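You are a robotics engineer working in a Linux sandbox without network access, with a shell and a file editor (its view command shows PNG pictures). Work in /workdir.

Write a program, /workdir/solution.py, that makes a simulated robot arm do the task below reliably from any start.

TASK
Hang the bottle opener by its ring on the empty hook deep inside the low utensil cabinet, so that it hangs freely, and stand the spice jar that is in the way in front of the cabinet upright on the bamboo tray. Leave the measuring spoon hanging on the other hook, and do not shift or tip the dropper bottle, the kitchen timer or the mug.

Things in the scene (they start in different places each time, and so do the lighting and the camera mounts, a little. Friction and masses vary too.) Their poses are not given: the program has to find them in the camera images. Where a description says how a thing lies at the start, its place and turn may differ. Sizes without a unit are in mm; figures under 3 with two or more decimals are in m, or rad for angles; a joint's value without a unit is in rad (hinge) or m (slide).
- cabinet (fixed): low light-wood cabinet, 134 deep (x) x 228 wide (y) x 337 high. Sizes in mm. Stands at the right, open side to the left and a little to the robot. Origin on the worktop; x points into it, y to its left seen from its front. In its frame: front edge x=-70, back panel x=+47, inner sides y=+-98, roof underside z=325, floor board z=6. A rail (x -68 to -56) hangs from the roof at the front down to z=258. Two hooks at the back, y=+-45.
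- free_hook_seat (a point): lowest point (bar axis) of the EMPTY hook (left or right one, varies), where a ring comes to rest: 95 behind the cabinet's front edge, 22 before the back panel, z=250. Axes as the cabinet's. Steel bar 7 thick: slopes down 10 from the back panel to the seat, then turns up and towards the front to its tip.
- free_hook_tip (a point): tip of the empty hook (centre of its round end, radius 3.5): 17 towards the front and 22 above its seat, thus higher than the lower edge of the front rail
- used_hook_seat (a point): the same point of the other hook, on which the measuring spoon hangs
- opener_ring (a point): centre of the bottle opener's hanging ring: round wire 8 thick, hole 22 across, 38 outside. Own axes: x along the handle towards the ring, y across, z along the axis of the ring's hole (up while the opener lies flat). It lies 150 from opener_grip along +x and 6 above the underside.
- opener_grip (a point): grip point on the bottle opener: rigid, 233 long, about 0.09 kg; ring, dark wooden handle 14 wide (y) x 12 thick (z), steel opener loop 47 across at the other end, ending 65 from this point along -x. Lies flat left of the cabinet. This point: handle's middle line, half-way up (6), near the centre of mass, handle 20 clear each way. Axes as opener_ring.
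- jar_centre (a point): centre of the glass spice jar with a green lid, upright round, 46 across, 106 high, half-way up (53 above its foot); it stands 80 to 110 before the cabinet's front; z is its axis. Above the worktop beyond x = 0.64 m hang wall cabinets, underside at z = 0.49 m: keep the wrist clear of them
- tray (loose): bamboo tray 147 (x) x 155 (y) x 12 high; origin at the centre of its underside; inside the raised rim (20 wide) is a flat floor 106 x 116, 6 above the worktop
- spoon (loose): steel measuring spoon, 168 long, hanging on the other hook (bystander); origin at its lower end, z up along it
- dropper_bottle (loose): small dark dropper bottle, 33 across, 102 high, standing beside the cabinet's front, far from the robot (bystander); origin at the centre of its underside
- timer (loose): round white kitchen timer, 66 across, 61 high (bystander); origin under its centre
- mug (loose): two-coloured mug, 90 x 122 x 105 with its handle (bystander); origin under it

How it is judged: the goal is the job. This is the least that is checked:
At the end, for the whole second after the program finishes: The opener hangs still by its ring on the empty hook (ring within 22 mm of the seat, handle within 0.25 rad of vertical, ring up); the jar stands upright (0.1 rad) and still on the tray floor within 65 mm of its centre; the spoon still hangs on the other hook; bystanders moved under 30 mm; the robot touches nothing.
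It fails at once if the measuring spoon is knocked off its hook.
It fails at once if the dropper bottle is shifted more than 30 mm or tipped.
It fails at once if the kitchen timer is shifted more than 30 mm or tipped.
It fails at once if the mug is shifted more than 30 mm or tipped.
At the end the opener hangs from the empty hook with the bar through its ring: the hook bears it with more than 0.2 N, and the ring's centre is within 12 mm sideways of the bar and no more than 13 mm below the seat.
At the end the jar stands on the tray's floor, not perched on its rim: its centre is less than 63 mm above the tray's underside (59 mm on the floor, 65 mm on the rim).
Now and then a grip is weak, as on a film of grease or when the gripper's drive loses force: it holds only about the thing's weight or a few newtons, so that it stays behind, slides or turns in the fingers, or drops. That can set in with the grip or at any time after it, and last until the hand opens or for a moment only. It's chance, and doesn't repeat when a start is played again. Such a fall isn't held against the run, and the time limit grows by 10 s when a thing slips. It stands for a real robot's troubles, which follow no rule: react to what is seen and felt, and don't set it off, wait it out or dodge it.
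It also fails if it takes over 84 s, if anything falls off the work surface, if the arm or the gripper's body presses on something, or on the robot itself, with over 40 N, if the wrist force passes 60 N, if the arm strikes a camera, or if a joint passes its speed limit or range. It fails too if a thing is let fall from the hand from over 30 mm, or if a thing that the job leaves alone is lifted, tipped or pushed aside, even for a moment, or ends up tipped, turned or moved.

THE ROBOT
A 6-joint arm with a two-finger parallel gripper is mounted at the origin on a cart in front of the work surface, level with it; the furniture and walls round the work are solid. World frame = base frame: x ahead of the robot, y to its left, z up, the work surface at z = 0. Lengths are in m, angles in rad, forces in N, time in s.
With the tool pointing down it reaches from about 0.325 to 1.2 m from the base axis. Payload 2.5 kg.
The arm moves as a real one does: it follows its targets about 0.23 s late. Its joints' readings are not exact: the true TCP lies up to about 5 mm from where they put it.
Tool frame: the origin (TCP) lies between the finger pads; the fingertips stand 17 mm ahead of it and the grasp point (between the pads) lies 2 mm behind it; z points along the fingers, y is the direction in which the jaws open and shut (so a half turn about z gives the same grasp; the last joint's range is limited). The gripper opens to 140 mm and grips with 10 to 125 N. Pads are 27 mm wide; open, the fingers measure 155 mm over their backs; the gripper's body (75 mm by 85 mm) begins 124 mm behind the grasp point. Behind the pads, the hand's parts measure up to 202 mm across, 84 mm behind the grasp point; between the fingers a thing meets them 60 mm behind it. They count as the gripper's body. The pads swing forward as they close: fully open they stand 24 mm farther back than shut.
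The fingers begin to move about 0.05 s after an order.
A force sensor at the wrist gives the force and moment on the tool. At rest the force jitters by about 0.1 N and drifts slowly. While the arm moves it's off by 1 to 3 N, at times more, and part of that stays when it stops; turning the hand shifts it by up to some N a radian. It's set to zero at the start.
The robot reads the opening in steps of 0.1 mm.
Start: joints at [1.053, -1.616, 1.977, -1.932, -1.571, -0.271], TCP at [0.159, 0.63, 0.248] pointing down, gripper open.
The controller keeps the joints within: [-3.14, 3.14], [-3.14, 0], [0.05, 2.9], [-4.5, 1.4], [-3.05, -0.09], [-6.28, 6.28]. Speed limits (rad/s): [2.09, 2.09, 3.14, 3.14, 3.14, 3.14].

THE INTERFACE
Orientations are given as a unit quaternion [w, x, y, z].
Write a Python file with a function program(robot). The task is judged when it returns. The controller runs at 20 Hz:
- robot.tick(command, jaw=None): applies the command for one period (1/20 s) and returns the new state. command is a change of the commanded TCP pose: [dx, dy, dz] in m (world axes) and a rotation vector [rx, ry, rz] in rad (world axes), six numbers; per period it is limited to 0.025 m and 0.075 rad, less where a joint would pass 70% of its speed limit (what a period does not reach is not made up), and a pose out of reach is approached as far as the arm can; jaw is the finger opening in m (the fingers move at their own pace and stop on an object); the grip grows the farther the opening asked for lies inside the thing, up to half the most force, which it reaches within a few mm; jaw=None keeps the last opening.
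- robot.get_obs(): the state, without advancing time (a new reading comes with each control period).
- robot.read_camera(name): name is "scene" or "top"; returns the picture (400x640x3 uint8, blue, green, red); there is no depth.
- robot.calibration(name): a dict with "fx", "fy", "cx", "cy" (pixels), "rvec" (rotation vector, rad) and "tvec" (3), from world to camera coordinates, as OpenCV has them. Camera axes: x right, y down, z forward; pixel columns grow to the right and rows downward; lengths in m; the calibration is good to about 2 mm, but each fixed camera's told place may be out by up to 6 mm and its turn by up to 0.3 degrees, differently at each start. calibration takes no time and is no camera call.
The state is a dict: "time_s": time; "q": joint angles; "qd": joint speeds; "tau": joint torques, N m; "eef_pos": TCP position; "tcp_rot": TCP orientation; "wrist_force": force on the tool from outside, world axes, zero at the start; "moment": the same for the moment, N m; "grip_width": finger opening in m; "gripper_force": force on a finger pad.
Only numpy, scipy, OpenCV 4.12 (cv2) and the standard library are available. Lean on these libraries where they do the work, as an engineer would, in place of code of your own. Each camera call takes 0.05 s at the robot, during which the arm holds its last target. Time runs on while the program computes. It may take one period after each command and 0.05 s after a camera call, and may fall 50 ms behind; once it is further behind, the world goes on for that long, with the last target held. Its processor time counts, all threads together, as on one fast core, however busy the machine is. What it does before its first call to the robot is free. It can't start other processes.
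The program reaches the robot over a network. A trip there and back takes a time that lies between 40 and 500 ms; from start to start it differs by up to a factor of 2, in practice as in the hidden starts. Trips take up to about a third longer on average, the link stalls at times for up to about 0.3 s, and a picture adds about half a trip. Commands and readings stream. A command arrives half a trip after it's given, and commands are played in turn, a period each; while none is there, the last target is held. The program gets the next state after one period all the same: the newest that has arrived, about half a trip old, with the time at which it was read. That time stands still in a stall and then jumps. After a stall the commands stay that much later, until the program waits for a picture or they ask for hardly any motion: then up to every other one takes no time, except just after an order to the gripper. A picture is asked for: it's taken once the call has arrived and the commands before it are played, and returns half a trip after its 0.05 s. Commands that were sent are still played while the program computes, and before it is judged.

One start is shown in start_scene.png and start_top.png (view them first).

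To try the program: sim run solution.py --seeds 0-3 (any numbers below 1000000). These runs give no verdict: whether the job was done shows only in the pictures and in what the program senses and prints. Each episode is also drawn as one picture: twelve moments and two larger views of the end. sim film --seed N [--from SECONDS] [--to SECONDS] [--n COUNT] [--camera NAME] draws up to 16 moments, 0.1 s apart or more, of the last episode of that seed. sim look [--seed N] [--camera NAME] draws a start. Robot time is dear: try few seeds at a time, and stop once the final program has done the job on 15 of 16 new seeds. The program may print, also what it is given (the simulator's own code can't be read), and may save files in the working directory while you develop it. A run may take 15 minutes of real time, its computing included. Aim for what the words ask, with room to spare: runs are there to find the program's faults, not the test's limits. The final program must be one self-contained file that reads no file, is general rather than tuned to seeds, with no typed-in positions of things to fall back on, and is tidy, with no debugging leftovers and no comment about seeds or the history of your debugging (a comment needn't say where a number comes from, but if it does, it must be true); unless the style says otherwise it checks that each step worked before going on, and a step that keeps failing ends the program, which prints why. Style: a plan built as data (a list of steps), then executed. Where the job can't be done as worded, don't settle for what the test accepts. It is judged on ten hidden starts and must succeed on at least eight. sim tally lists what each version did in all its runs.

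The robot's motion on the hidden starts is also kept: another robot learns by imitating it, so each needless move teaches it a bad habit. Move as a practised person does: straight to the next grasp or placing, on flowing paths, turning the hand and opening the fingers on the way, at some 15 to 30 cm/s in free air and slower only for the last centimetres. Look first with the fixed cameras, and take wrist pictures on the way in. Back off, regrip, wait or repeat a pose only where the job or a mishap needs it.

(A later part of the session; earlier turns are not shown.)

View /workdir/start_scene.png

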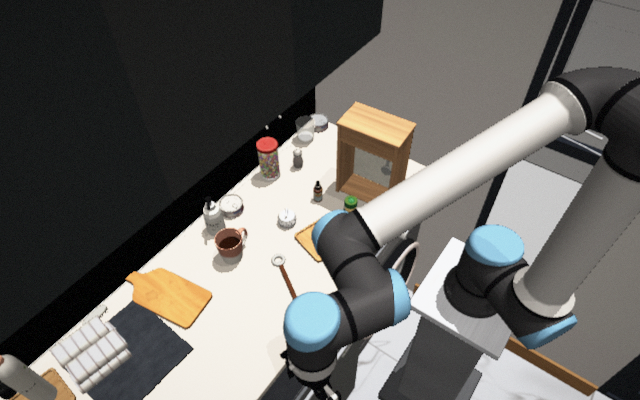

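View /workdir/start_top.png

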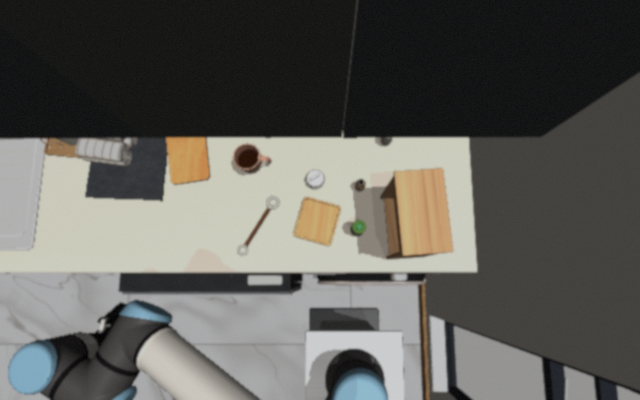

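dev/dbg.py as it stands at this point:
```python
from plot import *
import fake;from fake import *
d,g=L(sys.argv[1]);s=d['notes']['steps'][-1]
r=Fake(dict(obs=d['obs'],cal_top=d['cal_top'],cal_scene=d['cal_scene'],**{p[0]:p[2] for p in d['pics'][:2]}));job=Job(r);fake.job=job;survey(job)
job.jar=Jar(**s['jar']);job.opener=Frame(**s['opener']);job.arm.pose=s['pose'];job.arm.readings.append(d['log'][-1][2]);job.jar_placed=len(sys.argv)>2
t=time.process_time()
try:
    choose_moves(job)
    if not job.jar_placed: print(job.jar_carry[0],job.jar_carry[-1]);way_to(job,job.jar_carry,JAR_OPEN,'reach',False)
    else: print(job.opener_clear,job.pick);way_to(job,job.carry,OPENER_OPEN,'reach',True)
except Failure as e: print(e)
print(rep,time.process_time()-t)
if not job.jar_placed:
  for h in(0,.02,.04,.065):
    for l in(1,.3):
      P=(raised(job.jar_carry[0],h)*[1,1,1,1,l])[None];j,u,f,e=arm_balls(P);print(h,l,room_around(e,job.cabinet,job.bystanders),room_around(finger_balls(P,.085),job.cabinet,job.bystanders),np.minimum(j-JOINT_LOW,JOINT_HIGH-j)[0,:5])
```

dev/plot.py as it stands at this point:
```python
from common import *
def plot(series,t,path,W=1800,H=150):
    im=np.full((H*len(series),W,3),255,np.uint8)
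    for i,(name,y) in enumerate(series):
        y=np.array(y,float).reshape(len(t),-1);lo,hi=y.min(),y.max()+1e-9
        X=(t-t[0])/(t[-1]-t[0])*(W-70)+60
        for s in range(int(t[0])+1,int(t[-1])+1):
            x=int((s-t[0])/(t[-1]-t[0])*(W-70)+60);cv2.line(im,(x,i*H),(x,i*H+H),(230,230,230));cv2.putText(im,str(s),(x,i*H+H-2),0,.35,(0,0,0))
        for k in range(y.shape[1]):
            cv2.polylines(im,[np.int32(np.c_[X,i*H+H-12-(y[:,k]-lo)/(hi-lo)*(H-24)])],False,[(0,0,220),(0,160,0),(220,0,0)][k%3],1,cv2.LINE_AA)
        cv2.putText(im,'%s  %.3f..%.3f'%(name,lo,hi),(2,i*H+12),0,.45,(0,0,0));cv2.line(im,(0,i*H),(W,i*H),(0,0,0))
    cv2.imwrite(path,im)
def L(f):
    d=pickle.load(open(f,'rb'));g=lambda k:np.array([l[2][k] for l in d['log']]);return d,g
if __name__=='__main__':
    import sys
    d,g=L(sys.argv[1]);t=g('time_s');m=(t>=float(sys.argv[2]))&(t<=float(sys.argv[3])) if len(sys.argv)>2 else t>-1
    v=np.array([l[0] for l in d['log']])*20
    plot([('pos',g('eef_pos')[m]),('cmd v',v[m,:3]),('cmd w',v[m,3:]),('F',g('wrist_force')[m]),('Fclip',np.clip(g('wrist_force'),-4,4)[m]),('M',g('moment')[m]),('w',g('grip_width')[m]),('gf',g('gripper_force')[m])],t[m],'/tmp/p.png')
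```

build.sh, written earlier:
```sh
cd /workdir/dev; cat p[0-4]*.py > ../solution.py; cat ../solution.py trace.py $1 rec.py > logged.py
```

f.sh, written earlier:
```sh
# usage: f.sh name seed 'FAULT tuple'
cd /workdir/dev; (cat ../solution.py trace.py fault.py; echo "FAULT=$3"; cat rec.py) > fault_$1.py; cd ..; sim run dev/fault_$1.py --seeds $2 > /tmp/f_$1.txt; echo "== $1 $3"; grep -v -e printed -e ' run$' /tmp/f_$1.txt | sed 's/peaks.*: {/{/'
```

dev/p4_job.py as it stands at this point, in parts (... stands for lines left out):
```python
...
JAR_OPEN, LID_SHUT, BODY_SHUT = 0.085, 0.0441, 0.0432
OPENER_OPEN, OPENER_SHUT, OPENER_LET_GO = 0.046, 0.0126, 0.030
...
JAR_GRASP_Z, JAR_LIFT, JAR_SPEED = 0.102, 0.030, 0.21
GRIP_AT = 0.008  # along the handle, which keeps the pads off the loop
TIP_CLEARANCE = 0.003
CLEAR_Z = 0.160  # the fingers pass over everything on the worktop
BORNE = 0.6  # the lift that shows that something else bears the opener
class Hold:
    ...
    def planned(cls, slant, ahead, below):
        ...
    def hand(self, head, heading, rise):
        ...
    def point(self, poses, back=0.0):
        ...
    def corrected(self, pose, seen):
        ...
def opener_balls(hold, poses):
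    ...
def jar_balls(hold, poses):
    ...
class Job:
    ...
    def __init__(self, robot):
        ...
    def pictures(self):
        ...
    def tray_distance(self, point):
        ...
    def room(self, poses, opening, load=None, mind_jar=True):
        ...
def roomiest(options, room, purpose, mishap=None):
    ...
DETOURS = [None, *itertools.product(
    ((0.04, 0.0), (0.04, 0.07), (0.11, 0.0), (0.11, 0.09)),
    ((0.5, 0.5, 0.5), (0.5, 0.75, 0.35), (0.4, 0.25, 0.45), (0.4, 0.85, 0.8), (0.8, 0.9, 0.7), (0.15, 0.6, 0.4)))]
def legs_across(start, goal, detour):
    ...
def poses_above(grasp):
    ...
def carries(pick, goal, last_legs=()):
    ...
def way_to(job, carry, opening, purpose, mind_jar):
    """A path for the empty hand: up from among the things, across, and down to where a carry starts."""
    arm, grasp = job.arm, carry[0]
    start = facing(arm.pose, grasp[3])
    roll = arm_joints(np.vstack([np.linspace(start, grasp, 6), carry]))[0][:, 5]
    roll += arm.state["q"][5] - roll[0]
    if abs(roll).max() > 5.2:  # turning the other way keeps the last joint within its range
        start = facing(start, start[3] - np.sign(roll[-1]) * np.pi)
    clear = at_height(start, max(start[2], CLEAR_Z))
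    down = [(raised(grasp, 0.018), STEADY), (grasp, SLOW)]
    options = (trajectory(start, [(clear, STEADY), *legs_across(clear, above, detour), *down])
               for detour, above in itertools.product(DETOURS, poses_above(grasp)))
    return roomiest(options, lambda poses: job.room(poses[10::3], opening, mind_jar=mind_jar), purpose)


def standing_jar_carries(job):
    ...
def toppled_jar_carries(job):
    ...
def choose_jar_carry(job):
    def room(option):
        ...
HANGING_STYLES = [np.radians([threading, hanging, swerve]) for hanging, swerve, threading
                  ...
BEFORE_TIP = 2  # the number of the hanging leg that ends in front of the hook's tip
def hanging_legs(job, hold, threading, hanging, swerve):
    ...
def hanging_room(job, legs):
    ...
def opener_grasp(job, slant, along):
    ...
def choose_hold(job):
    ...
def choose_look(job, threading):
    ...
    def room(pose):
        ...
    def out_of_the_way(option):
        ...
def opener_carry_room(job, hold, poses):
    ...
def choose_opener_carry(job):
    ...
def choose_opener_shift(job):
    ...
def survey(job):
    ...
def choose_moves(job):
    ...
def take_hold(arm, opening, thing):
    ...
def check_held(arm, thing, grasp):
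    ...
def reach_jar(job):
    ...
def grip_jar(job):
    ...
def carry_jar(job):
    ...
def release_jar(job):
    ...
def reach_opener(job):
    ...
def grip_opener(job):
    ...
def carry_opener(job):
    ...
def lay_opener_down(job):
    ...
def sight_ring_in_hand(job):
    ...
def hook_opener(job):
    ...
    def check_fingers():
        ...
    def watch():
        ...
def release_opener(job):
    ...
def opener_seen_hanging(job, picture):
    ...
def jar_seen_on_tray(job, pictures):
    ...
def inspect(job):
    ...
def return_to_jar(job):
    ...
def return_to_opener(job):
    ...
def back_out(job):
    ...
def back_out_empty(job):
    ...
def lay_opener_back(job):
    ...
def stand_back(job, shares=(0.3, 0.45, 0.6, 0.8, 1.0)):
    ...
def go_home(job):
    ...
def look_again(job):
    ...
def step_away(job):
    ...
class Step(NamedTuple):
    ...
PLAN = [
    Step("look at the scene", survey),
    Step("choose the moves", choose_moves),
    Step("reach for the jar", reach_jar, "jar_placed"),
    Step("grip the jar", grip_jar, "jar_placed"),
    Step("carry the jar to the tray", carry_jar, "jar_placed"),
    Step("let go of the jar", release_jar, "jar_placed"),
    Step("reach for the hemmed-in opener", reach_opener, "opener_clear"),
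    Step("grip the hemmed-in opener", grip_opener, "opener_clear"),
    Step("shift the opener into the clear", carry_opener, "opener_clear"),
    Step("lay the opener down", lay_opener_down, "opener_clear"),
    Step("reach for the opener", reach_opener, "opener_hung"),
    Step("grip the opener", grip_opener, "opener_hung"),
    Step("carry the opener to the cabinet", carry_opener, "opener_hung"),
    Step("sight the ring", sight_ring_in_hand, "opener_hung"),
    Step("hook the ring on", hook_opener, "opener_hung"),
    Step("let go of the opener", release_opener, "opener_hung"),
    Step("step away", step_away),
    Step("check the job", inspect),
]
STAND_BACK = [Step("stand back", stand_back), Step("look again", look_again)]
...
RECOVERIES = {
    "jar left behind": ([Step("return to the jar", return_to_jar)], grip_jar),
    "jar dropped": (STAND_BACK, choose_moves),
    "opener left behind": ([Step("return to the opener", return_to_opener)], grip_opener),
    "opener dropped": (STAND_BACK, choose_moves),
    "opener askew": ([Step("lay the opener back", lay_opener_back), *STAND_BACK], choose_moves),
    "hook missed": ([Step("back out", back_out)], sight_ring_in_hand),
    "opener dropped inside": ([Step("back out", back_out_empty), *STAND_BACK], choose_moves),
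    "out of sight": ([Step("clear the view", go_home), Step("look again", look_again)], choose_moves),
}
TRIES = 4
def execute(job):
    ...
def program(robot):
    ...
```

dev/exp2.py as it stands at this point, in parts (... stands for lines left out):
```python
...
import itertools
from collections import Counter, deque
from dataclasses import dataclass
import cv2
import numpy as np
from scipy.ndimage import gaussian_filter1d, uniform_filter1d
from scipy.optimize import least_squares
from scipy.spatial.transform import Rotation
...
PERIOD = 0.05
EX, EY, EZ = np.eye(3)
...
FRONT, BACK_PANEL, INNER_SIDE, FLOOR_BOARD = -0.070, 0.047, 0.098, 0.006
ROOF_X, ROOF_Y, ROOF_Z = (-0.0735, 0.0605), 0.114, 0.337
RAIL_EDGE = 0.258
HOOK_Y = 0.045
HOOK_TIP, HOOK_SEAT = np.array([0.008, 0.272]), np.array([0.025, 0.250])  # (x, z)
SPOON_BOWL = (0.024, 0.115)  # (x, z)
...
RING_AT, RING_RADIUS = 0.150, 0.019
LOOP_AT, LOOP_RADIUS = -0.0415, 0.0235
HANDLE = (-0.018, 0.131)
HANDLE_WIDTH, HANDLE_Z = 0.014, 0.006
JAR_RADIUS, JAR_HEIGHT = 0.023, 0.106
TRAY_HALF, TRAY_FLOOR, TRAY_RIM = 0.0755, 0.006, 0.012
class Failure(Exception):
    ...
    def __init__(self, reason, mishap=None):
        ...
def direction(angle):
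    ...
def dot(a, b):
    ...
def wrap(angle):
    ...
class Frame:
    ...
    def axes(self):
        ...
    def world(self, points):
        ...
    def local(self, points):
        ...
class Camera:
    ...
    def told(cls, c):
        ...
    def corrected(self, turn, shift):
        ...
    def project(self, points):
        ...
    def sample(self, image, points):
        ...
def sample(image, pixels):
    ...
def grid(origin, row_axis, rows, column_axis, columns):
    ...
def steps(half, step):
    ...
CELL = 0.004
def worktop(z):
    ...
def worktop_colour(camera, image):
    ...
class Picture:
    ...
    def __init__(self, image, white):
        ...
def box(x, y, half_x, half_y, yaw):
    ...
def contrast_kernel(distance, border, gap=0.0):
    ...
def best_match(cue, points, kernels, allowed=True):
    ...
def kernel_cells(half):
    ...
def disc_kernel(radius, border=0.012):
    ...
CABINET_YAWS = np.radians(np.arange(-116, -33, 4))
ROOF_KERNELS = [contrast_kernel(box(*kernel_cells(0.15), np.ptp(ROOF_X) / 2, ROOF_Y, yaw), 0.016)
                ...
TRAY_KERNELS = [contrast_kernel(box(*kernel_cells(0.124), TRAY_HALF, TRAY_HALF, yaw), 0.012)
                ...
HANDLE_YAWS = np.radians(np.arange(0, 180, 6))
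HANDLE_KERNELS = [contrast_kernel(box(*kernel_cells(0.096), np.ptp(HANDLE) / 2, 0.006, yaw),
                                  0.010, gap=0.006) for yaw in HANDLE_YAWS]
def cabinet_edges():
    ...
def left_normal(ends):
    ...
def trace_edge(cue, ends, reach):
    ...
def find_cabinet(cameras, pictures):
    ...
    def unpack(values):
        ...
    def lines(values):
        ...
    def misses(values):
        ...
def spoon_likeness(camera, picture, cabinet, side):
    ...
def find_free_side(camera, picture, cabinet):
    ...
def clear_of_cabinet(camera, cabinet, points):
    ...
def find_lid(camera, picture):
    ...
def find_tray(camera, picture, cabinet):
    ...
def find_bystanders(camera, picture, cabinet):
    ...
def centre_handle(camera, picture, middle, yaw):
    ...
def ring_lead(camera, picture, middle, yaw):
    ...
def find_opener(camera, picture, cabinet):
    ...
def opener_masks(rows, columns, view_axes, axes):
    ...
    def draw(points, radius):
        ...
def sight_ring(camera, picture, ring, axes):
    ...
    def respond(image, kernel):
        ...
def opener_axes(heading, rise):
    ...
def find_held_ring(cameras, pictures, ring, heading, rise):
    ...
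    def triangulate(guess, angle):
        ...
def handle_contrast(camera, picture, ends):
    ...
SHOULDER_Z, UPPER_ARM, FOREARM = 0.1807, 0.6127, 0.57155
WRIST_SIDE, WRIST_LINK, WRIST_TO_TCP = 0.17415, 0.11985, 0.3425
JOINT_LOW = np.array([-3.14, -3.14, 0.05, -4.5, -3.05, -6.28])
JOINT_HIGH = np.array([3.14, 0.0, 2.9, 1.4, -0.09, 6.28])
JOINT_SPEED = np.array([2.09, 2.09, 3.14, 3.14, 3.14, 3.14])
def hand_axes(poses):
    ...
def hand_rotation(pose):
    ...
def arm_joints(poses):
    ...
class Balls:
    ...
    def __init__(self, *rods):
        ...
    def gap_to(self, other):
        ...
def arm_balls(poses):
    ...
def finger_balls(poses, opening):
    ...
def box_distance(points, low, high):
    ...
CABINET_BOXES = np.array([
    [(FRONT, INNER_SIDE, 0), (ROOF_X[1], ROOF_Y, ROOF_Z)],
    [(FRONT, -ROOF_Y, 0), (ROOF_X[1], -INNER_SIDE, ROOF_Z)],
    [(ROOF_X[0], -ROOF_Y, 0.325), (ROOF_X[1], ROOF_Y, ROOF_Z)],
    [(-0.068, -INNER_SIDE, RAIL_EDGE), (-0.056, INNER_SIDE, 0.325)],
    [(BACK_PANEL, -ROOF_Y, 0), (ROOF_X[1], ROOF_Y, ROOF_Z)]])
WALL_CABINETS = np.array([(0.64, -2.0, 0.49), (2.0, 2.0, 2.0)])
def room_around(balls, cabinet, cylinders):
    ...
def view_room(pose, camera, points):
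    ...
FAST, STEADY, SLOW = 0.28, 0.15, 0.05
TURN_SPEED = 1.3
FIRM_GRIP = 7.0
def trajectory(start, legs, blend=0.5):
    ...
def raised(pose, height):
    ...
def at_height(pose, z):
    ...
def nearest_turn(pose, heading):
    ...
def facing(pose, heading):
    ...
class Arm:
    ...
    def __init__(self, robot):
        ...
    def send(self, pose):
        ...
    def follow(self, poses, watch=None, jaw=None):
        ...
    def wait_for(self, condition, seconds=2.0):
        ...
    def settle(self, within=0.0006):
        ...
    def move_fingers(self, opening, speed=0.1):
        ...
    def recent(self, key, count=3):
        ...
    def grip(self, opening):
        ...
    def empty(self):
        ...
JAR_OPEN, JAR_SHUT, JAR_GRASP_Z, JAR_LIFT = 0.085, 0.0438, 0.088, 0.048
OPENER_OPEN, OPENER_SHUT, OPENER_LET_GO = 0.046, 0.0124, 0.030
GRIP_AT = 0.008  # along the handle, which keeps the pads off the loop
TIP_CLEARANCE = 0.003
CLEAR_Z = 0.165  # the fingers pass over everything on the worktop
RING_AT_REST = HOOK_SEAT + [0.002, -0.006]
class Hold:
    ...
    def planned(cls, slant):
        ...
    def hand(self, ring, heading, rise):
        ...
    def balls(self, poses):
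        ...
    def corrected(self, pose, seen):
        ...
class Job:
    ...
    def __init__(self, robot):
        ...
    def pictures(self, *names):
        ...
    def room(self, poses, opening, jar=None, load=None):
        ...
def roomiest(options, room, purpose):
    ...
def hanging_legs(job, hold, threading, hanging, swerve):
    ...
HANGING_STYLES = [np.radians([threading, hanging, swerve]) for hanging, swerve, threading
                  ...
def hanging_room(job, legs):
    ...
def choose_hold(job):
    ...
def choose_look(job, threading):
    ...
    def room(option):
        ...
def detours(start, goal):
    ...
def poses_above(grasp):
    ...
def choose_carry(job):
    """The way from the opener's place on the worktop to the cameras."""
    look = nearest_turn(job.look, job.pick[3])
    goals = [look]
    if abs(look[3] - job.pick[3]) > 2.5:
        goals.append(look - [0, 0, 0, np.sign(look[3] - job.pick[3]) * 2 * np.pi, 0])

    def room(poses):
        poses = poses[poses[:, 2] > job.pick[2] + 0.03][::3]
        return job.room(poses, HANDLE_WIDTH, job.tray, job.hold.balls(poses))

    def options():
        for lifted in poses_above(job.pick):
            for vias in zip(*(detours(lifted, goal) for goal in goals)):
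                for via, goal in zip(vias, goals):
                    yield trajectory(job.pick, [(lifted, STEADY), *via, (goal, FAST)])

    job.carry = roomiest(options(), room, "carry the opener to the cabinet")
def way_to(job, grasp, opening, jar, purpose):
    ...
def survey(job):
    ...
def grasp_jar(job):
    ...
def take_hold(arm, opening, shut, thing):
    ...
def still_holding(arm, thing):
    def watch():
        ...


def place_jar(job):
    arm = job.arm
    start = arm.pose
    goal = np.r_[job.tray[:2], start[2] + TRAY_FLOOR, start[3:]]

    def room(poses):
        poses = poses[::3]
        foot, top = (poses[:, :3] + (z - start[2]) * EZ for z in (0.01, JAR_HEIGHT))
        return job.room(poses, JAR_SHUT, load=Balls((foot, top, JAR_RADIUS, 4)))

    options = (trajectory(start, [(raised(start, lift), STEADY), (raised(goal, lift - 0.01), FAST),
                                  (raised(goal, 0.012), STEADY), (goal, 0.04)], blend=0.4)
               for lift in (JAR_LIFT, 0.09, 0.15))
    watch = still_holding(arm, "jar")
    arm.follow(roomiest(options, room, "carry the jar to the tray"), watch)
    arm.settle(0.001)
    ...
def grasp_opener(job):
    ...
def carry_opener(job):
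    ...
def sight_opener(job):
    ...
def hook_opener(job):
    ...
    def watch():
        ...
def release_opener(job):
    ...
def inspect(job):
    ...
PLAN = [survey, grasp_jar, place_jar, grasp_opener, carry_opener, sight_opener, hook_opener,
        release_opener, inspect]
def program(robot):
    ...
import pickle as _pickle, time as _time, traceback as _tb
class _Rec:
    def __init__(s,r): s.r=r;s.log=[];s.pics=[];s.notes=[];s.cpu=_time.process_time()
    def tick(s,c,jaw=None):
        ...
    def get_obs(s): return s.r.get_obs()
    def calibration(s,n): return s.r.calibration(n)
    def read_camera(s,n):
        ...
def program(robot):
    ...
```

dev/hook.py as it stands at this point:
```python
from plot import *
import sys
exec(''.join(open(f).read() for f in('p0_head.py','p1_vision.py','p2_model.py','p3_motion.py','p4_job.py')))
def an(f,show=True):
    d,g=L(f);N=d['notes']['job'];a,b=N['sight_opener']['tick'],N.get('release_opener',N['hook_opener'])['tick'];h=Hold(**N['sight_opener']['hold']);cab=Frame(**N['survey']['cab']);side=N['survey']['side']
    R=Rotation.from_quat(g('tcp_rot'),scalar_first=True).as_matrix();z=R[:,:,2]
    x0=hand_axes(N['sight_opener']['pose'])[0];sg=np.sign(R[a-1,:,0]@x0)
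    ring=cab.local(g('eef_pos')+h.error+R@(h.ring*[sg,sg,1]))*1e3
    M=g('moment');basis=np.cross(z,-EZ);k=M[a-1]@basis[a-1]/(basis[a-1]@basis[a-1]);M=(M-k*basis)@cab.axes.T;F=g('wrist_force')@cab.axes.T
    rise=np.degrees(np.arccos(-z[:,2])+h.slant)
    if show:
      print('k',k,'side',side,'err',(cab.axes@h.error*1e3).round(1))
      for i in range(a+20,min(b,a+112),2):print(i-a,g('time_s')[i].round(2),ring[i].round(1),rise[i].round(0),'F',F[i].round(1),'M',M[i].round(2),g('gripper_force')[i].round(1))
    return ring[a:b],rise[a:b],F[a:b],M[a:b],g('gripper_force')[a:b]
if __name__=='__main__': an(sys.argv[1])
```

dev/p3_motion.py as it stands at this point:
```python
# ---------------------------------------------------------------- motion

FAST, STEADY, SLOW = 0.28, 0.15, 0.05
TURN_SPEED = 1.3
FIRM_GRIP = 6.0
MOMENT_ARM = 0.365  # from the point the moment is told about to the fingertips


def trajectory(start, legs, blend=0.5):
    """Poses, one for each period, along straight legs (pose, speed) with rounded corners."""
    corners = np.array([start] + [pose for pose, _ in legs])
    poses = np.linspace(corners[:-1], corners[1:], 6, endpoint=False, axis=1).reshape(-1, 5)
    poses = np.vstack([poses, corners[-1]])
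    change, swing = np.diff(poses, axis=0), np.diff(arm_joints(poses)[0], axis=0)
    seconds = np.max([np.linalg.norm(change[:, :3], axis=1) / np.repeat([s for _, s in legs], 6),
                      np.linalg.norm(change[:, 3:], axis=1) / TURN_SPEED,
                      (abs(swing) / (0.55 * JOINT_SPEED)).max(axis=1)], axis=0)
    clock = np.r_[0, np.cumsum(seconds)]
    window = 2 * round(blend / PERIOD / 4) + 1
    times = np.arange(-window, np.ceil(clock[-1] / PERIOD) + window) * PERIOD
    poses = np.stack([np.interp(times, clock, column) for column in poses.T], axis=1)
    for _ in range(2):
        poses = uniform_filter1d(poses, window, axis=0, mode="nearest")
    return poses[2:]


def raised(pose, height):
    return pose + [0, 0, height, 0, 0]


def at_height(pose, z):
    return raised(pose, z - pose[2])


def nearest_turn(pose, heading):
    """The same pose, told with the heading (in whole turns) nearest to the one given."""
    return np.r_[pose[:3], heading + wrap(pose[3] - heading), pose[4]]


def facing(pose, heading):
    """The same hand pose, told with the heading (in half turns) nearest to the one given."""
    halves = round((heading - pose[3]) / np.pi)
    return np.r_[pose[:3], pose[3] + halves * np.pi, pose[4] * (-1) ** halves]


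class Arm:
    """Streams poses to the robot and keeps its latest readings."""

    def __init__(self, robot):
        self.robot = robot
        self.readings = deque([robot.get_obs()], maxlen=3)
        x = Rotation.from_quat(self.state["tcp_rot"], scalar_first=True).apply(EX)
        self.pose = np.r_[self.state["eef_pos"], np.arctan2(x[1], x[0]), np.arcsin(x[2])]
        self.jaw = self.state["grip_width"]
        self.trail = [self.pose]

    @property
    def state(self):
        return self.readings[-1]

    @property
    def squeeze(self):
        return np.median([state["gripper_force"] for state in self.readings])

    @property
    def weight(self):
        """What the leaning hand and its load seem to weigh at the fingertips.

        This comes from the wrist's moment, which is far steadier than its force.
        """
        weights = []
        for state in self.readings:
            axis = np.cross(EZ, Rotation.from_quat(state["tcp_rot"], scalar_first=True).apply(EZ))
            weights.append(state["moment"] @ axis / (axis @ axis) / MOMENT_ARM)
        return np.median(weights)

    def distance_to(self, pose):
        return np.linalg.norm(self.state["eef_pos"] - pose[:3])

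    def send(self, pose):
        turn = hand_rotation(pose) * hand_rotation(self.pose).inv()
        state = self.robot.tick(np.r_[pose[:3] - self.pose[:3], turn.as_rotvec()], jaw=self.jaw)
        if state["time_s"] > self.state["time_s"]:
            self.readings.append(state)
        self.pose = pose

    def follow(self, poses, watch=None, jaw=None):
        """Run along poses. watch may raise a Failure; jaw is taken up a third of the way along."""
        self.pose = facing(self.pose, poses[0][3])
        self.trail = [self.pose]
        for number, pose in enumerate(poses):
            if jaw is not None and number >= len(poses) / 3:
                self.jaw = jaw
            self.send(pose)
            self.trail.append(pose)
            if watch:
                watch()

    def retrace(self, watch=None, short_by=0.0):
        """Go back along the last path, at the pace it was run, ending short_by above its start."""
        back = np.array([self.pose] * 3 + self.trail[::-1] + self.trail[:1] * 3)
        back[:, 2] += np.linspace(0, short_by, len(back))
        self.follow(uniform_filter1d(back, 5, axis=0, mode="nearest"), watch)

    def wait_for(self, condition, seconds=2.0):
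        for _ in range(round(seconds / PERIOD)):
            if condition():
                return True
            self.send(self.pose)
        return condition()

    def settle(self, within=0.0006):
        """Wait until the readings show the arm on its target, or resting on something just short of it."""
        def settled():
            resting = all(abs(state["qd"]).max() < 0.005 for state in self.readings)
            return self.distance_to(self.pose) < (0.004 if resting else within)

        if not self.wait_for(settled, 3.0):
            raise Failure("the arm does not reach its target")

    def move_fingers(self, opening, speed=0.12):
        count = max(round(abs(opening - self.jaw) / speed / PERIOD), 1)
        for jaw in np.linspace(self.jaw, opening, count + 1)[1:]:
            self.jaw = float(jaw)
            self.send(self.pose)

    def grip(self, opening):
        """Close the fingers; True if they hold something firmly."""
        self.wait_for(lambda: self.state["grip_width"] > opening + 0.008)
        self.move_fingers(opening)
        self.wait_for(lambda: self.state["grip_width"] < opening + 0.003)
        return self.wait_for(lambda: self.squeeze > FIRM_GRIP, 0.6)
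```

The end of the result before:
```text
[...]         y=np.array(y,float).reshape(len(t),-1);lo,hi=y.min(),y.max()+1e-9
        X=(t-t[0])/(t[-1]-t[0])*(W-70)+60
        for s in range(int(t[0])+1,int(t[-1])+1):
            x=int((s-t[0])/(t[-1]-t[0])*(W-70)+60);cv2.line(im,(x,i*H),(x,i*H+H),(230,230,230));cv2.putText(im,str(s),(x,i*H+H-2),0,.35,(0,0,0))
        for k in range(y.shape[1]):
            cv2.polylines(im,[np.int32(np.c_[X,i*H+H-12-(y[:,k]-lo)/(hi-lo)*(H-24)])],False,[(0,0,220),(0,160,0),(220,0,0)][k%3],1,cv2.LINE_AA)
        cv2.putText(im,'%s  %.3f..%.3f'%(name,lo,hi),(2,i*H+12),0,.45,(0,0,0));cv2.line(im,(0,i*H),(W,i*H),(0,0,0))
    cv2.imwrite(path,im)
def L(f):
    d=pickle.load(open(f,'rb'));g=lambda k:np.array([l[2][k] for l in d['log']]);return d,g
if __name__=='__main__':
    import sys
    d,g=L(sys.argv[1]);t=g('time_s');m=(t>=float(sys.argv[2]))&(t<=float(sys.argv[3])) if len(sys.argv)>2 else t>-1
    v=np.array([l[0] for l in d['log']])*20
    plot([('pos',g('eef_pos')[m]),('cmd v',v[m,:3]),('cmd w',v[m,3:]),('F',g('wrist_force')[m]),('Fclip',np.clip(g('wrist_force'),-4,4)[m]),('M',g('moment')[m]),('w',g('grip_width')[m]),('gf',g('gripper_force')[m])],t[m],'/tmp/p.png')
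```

```bash
cd /workdir/dev; python3 - <<'E'
s=open('p4_job.py').read()
old='''    return roomiest(options, lambda poses: job.room(poses[10::3], opening, mind_jar=mind_jar), purpose)
'''
new='''
    def room(poses):
        return job.room(poses[10::3], arm.openings(poses, opening)[10::3, None], mind_jar=mind_jar)

    return roomiest(options, room, purpose)
'''
assert old in s
s=s.replace(old,new);open('p4_job.py','w').write(s)
s=open('p3_motion.py').read()
old=s[s.index('    def follow('):s.index('    def retrace(')]
new='''    def openings(self, poses, jaw):
        """The finger opening along some poses: jaw is taken up a third of the way along."""
        return np.where(np.arange(len(poses)) < len(poses) / 3, self.jaw, jaw)

    def follow(self, poses, watch=None, jaw=None):
        """Run along poses. watch may raise a Failure."""
        self.pose = facing(self.pose, poses[0][3])
        self.trail = [self.pose]
        for pose, opening in zip(poses, self.openings(poses, jaw or self.jaw)):
            self.jaw = float(opening)
            self.send(pose)
            self.trail.append(pose)
            if watch:
                watch()

'''
s=s.replace(old,new);open('p3_motion.py','w').write(s)
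E
sh build.sh; sed -i 's/job.arm.pose=s\[.pose.\];/job.arm.pose=s["pose"];job.arm.jaw=d["log"][-1][1];/' dbg.py; python3 dbg.py logs/9324809676.pkl 1; python3 dbg.py logs/9394487680.pkl 1; python3 plot.py logs/9324809676.pkl
```

View /tmp/p.png

```text
True [ 0.4554  0.4292  0.0243  5.673  -0.4887]
['grasp the opener and hang it#1:1.2', 'show the ring to the cameras#19:1.4', 'carry the opener to the cabinet#32:1.1', 'reach#1:1.2'] 0.3667794120000001
True [ 0.4028  0.1927  0.0224  5.1674 -0.2094]
['grasp the opener and hang it#5:1.1', 'show the ring to the cameras#48:0.7', 'carry the opener to the cabinet#1:2.8', 'reach#1:1.2'] 0.24620610099999984
```

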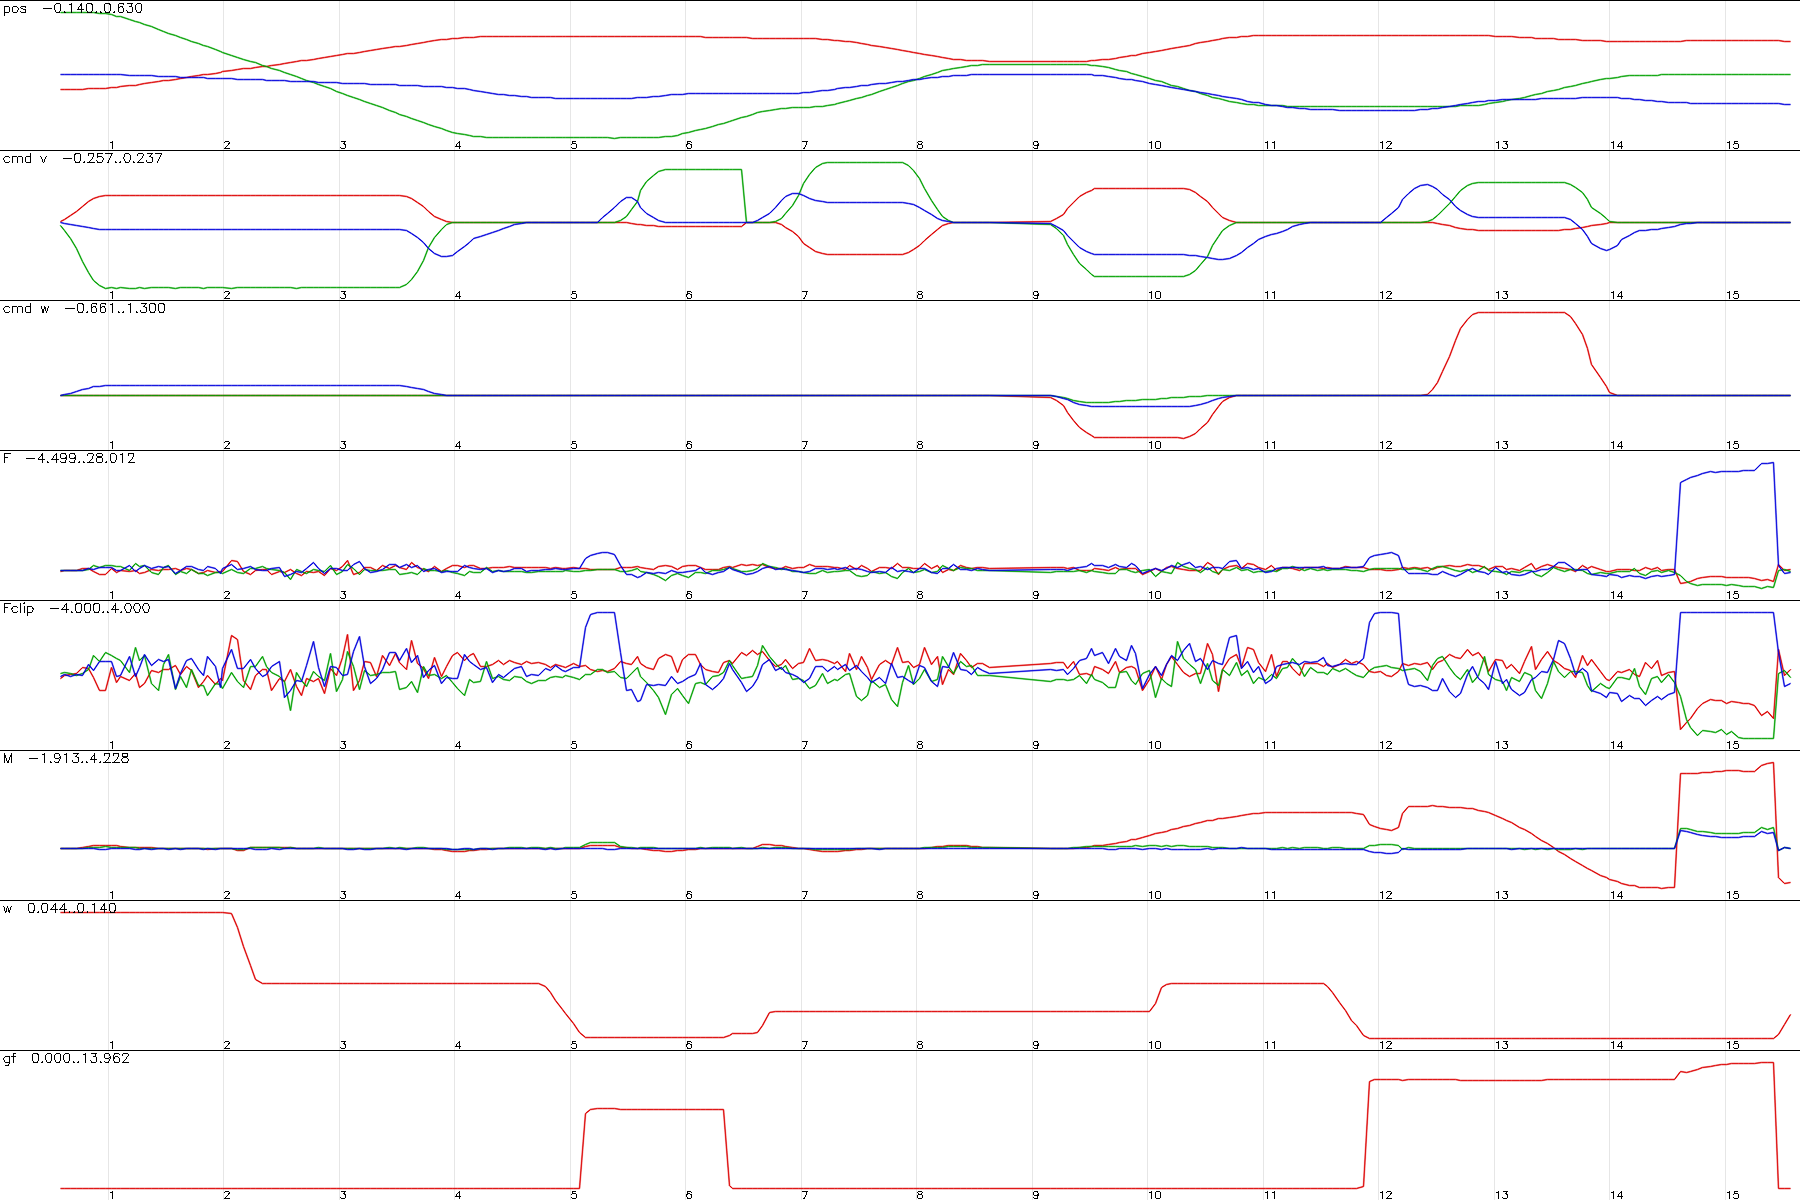

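```bash
cd /workdir/dev; for k in 0 1 2 3; do OMP_NUM_THREADS=1 python3 fake.py $k & done; wait; sh f.sh c 7 "('topple',1,0.)"; sh f.sh g 110 "('jaw','carry_opener',2,.015,999)"; sh f.sh h 112 "('jaw','carry_opener',40,.0141,3)"; sh f.sh i 113 "('jaw','carry_opener',52,.017,999)"
```

```text
T 17.650000000000116 21.150000000000166
105 1 sl28 q6 2.9 qd0.56 w0.065 [] cpu 0.83
125 1 sl28 q6 5.8 qd0.55 w0.065 [] cpu 0.34
T 17.400000000000112 21.40000000000017
7 1 sl12 q6 2.1 qd0.42 w0.065 ['show the ring to the cameras#48:0.5'] cpu 0.82
7 -1 sl12 q6 2.1 qd0.43 w0.065 ['show the ring to the cameras#48:0.7'] cpu 0.27
139 1 sl12 q6 2.3 qd0.54 w0.065 ['grasp the opener and hang it#64:0.7', 'reach the opener#100:0.8'] cpu 0.50
139 -1 sl12 q6 2.3 qd0.56 w0.065 ['grasp the opener and hang it#64:0.7', 'reach the opener#100:0.8'] cpu 0.51
143 1 sl28 q6 2.2 qd0.41 w0.065 [] cpu 1.17
T 18.250000000000124 21.900000000000176
128 1 sl28 q6 2.6 qd0.54 w0.065 [] cpu 1.58
T 17.800000000000118 20.70000000000016
== c ('topple',1,0.)
seed 7: ran (33.57 s, 0.43 s of it while the program computed)
  {'wrist_N': 25.95, 'joint_speed': 0.52}
    8.6 s, carry the jar to the tray: injected topple
    31.9 s: the jar is on the tray and the opener on its hook.
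    LOG /workdir/dev/logs/9689507507.pkl
seed 7 drawn, picture: /workdir/pics/film_40_7.png
== g ('jaw','carry_opener',2,.015,999)
seed 110: ran (23.69 s, 0.24 s of it while the program computed)
  {'wrist_N': 23.15, 'joint_speed': 0.38}
    10.4 s, carry the opener to the cabinet: the opener stayed behind
    22.1 s: the jar is on the tray and the opener on its hook.
    LOG /workdir/dev/logs/9802031321.pkl
seed 110 drawn, picture: /workdir/pics/film_41_110.png
== h ('jaw','carry_opener',40,.0141,3)
seed 112: ran (25.64 s, 0.41 s of it while the program computed)
  {'wrist_N': 8.02, 'joint_speed': 0.49}
    13.9 s, carry the opener to the cabinet: the opener slipped from the fingers
    24.2 s, reach for the opener: there is no clear way to reach the opener
    Giving up: the job is not done.
    LOG /workdir/dev/logs/9880148013.pkl
seed 112 drawn, picture: /workdir/pics/film_42_112.png
== i ('jaw','carry_opener',52,.017,999)
seed 113: ran (23.72 s, 0.26 s of it while the program computed)
  {'wrist_N': 18.38, 'joint_speed': 0.38}
    22.1 s: the jar is on the tray and the opener on its hook.
    LOG /workdir/dev/logs/9962016402.pkl
seed 113 drawn, picture: /workdir/pics/film_43_113.png
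```

View /workdir/pics/film_42_112.png

```bash
cd /workdir/dev; python3 dbg.py logs/9880148013.pkl 1; python3 - <<'E'
from plot import *
d,g=L('logs/9880148013.pkl')
for s in d['notes']['steps']: print(s['name'],s['tick'],s['pose'].round(3),s['opener'],s['hold'] and s['hold']['slant'])
E
```

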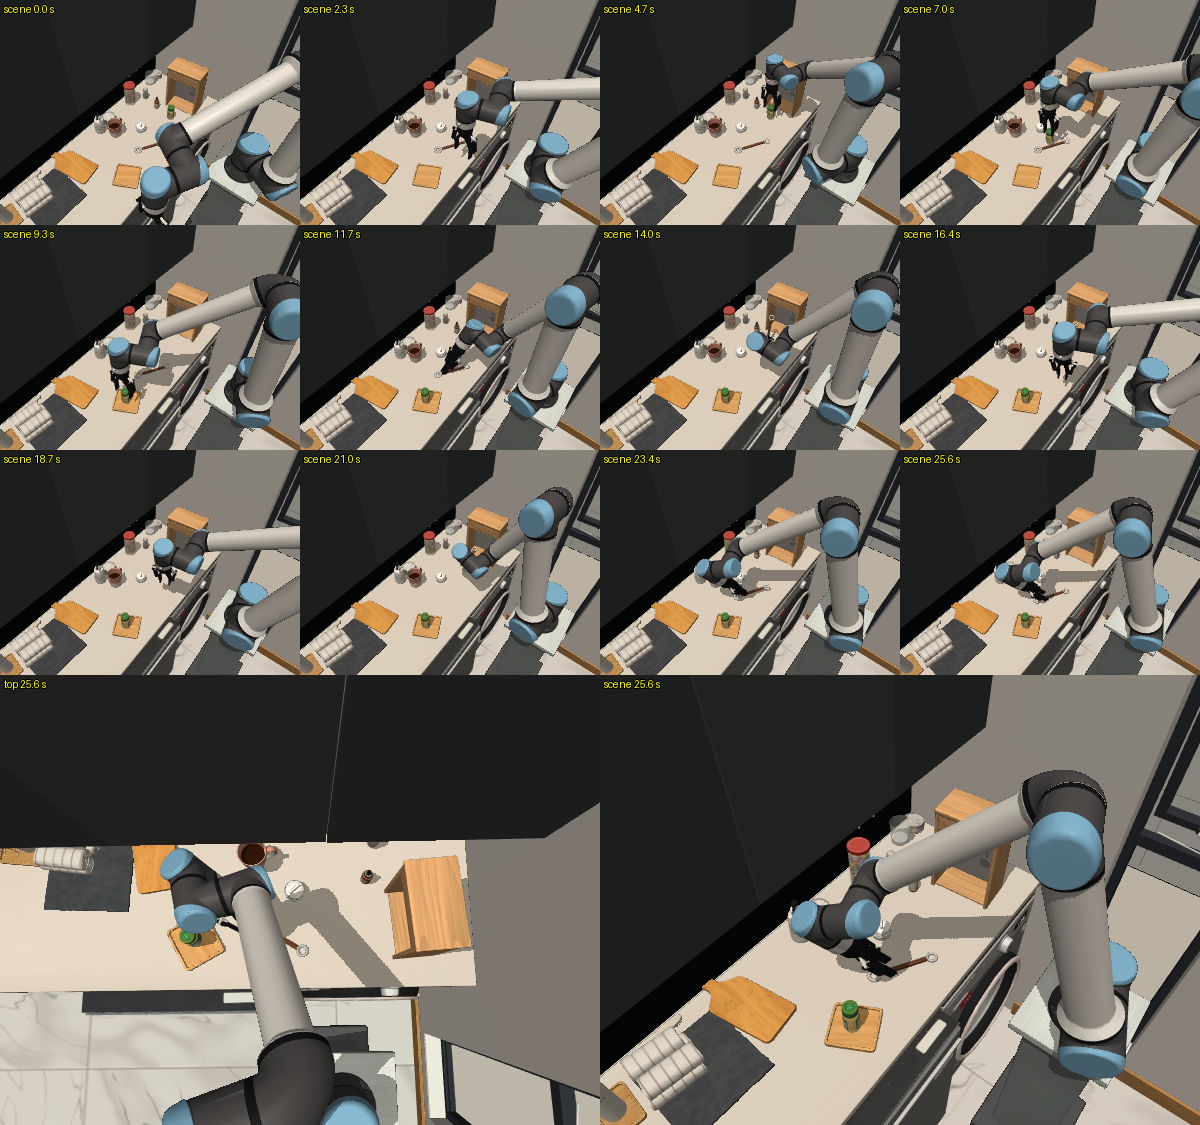

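```text
True [ 0.5273  0.2339  0.0243  4.1479 -0.4887]
there is no clear way to reach
['grasp the opener and hang it#1:1.2', 'show the ring to the cameras#19:1.4', 'carry the opener to the cabinet#1:2.2', 'reach#100:-0.8'] 0.5627302090000001
survey 0 [0.159 0.63  0.248 1.324 0.   ] {'x': np.float64(0.5316229730036919), 'y': np.float64(0.24066070205622622), 'yaw': np.float64(4.147903437928019)} None
choose_moves 0 [0.159 0.63  0.248 1.324 0.   ] {'x': np.float64(0.5316229730036919), 'y': np.float64(0.24066070205622622), 'yaw': np.float64(4.147903437928019)} 0.4886921905584123
reach_jar 79 [ 0.547 -0.064  0.102 -1.497 -0.   ] {'x': np.float64(0.5316229730036919), 'y': np.float64(0.24066070205622622), 'yaw': np.float64(4.147903437928019)} 0.4886921905584123
grip_jar 91 [ 0.547 -0.064  0.102 -1.497 -0.   ] {'x': np.float64(0.5316229730036919), 'y': np.float64(0.24066070205622622), 'yaw': np.float64(4.147903437928019)} 0.4886921905584123
carry_jar 166 [ 0.492  0.448  0.108 -1.497  0.   ] {'x': np.float64(0.5316229730036919), 'y': np.float64(0.24066070205622622), 'yaw': np.float64(4.147903437928019)} 0.4886921905584123
release_jar 171 [ 0.492  0.448  0.108 -1.497  0.   ] {'x': np.float64(0.5316229730036919), 'y': np.float64(0.24066070205622622), 'yaw': np.float64(4.147903437928019)} 0.4886921905584123
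reach_opener 216 [ 0.527  0.234  0.025  4.148 -0.489] {'x': np.float64(0.5316229730036919), 'y': np.float64(0.24066070205622622), 'yaw': np.float64(4.147903437928019)} 0.4886921905584123
grip_opener 226 [ 0.527  0.234  0.025  4.148 -0.489] {'x': np.float64(0.5316229730036919), 'y': np.float64(0.24066070205622622), 'yaw': np.float64(4.147903437928019)} 0.4886921905584123
carry_opener 270 [ 0.533 -0.026  0.114  5.086  0.886] {'x': np.float64(0.5316229730036919), 'y': np.float64(0.24066070205622622), 'yaw': np.float64(4.147903437928019)} 0.4886921905584123
stand_back 329 [0.309 0.368 0.248 5.086 0.   ] {'x': np.float64(0.5316229730036919), 'y': np.float64(0.24066070205622622), 'yaw': np.float64(4.147903437928019)} 0.4886921905584123
look_again 329 [0.309 0.368 0.248 5.086 0.   ] {'x': np.float64(0.5663918770258363), 'y': np.float64(-0.0767507960525405), 'yaw': np.float64(5.0044798069216725)} 0.4886921905584123
choose_moves 329 [0.309 0.368 0.248 5.086 0.   ] {'x': np.float64(0.5663918770258363), 'y': np.float64(-0.0767507960525405), 'yaw': np.float64(5.0044798069216725)} -0.6
reach_opener 390 [ 0.569 -0.084  0.025  5.004  0.599] {'x': np.float64(0.5663918770258363), 'y': np.float64(-0.0767507960525405), 'yaw': np.float64(5.0044798069216725)} -0.6
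grip_opener 401 [ 0.569 -0.084  0.025  5.004  0.599] {'x': np.float64(0.5663918770258363), 'y': np.float64(-0.0767507960525405), 'yaw': np.float64(5.0044798069216725)} -0.6
carry_opener 456 [0.527 0.234 0.033 4.148 0.6  ] {'x': np.float64(0.5663918770258363), 'y': np.float64(-0.0767507960525405), 'yaw': np.float64(5.0044798069216725)} -0.6
lay_opener_down 467 [0.527 0.234 0.033 4.148 0.6  ] {'x': np.float64(0.5316229730036919), 'y': np.float64(0.24066070205622622), 'yaw': np.float64(4.147903437928019)} 0.4886921905584123
reach_opener 467 [0.527 0.234 0.033 4.148 0.6  ] {'x': np.float64(0.5316229730036919), 'y': np.float64(0.24066070205622622), 'yaw': np.float64(4.147903437928019)} 0.4886921905584123
```

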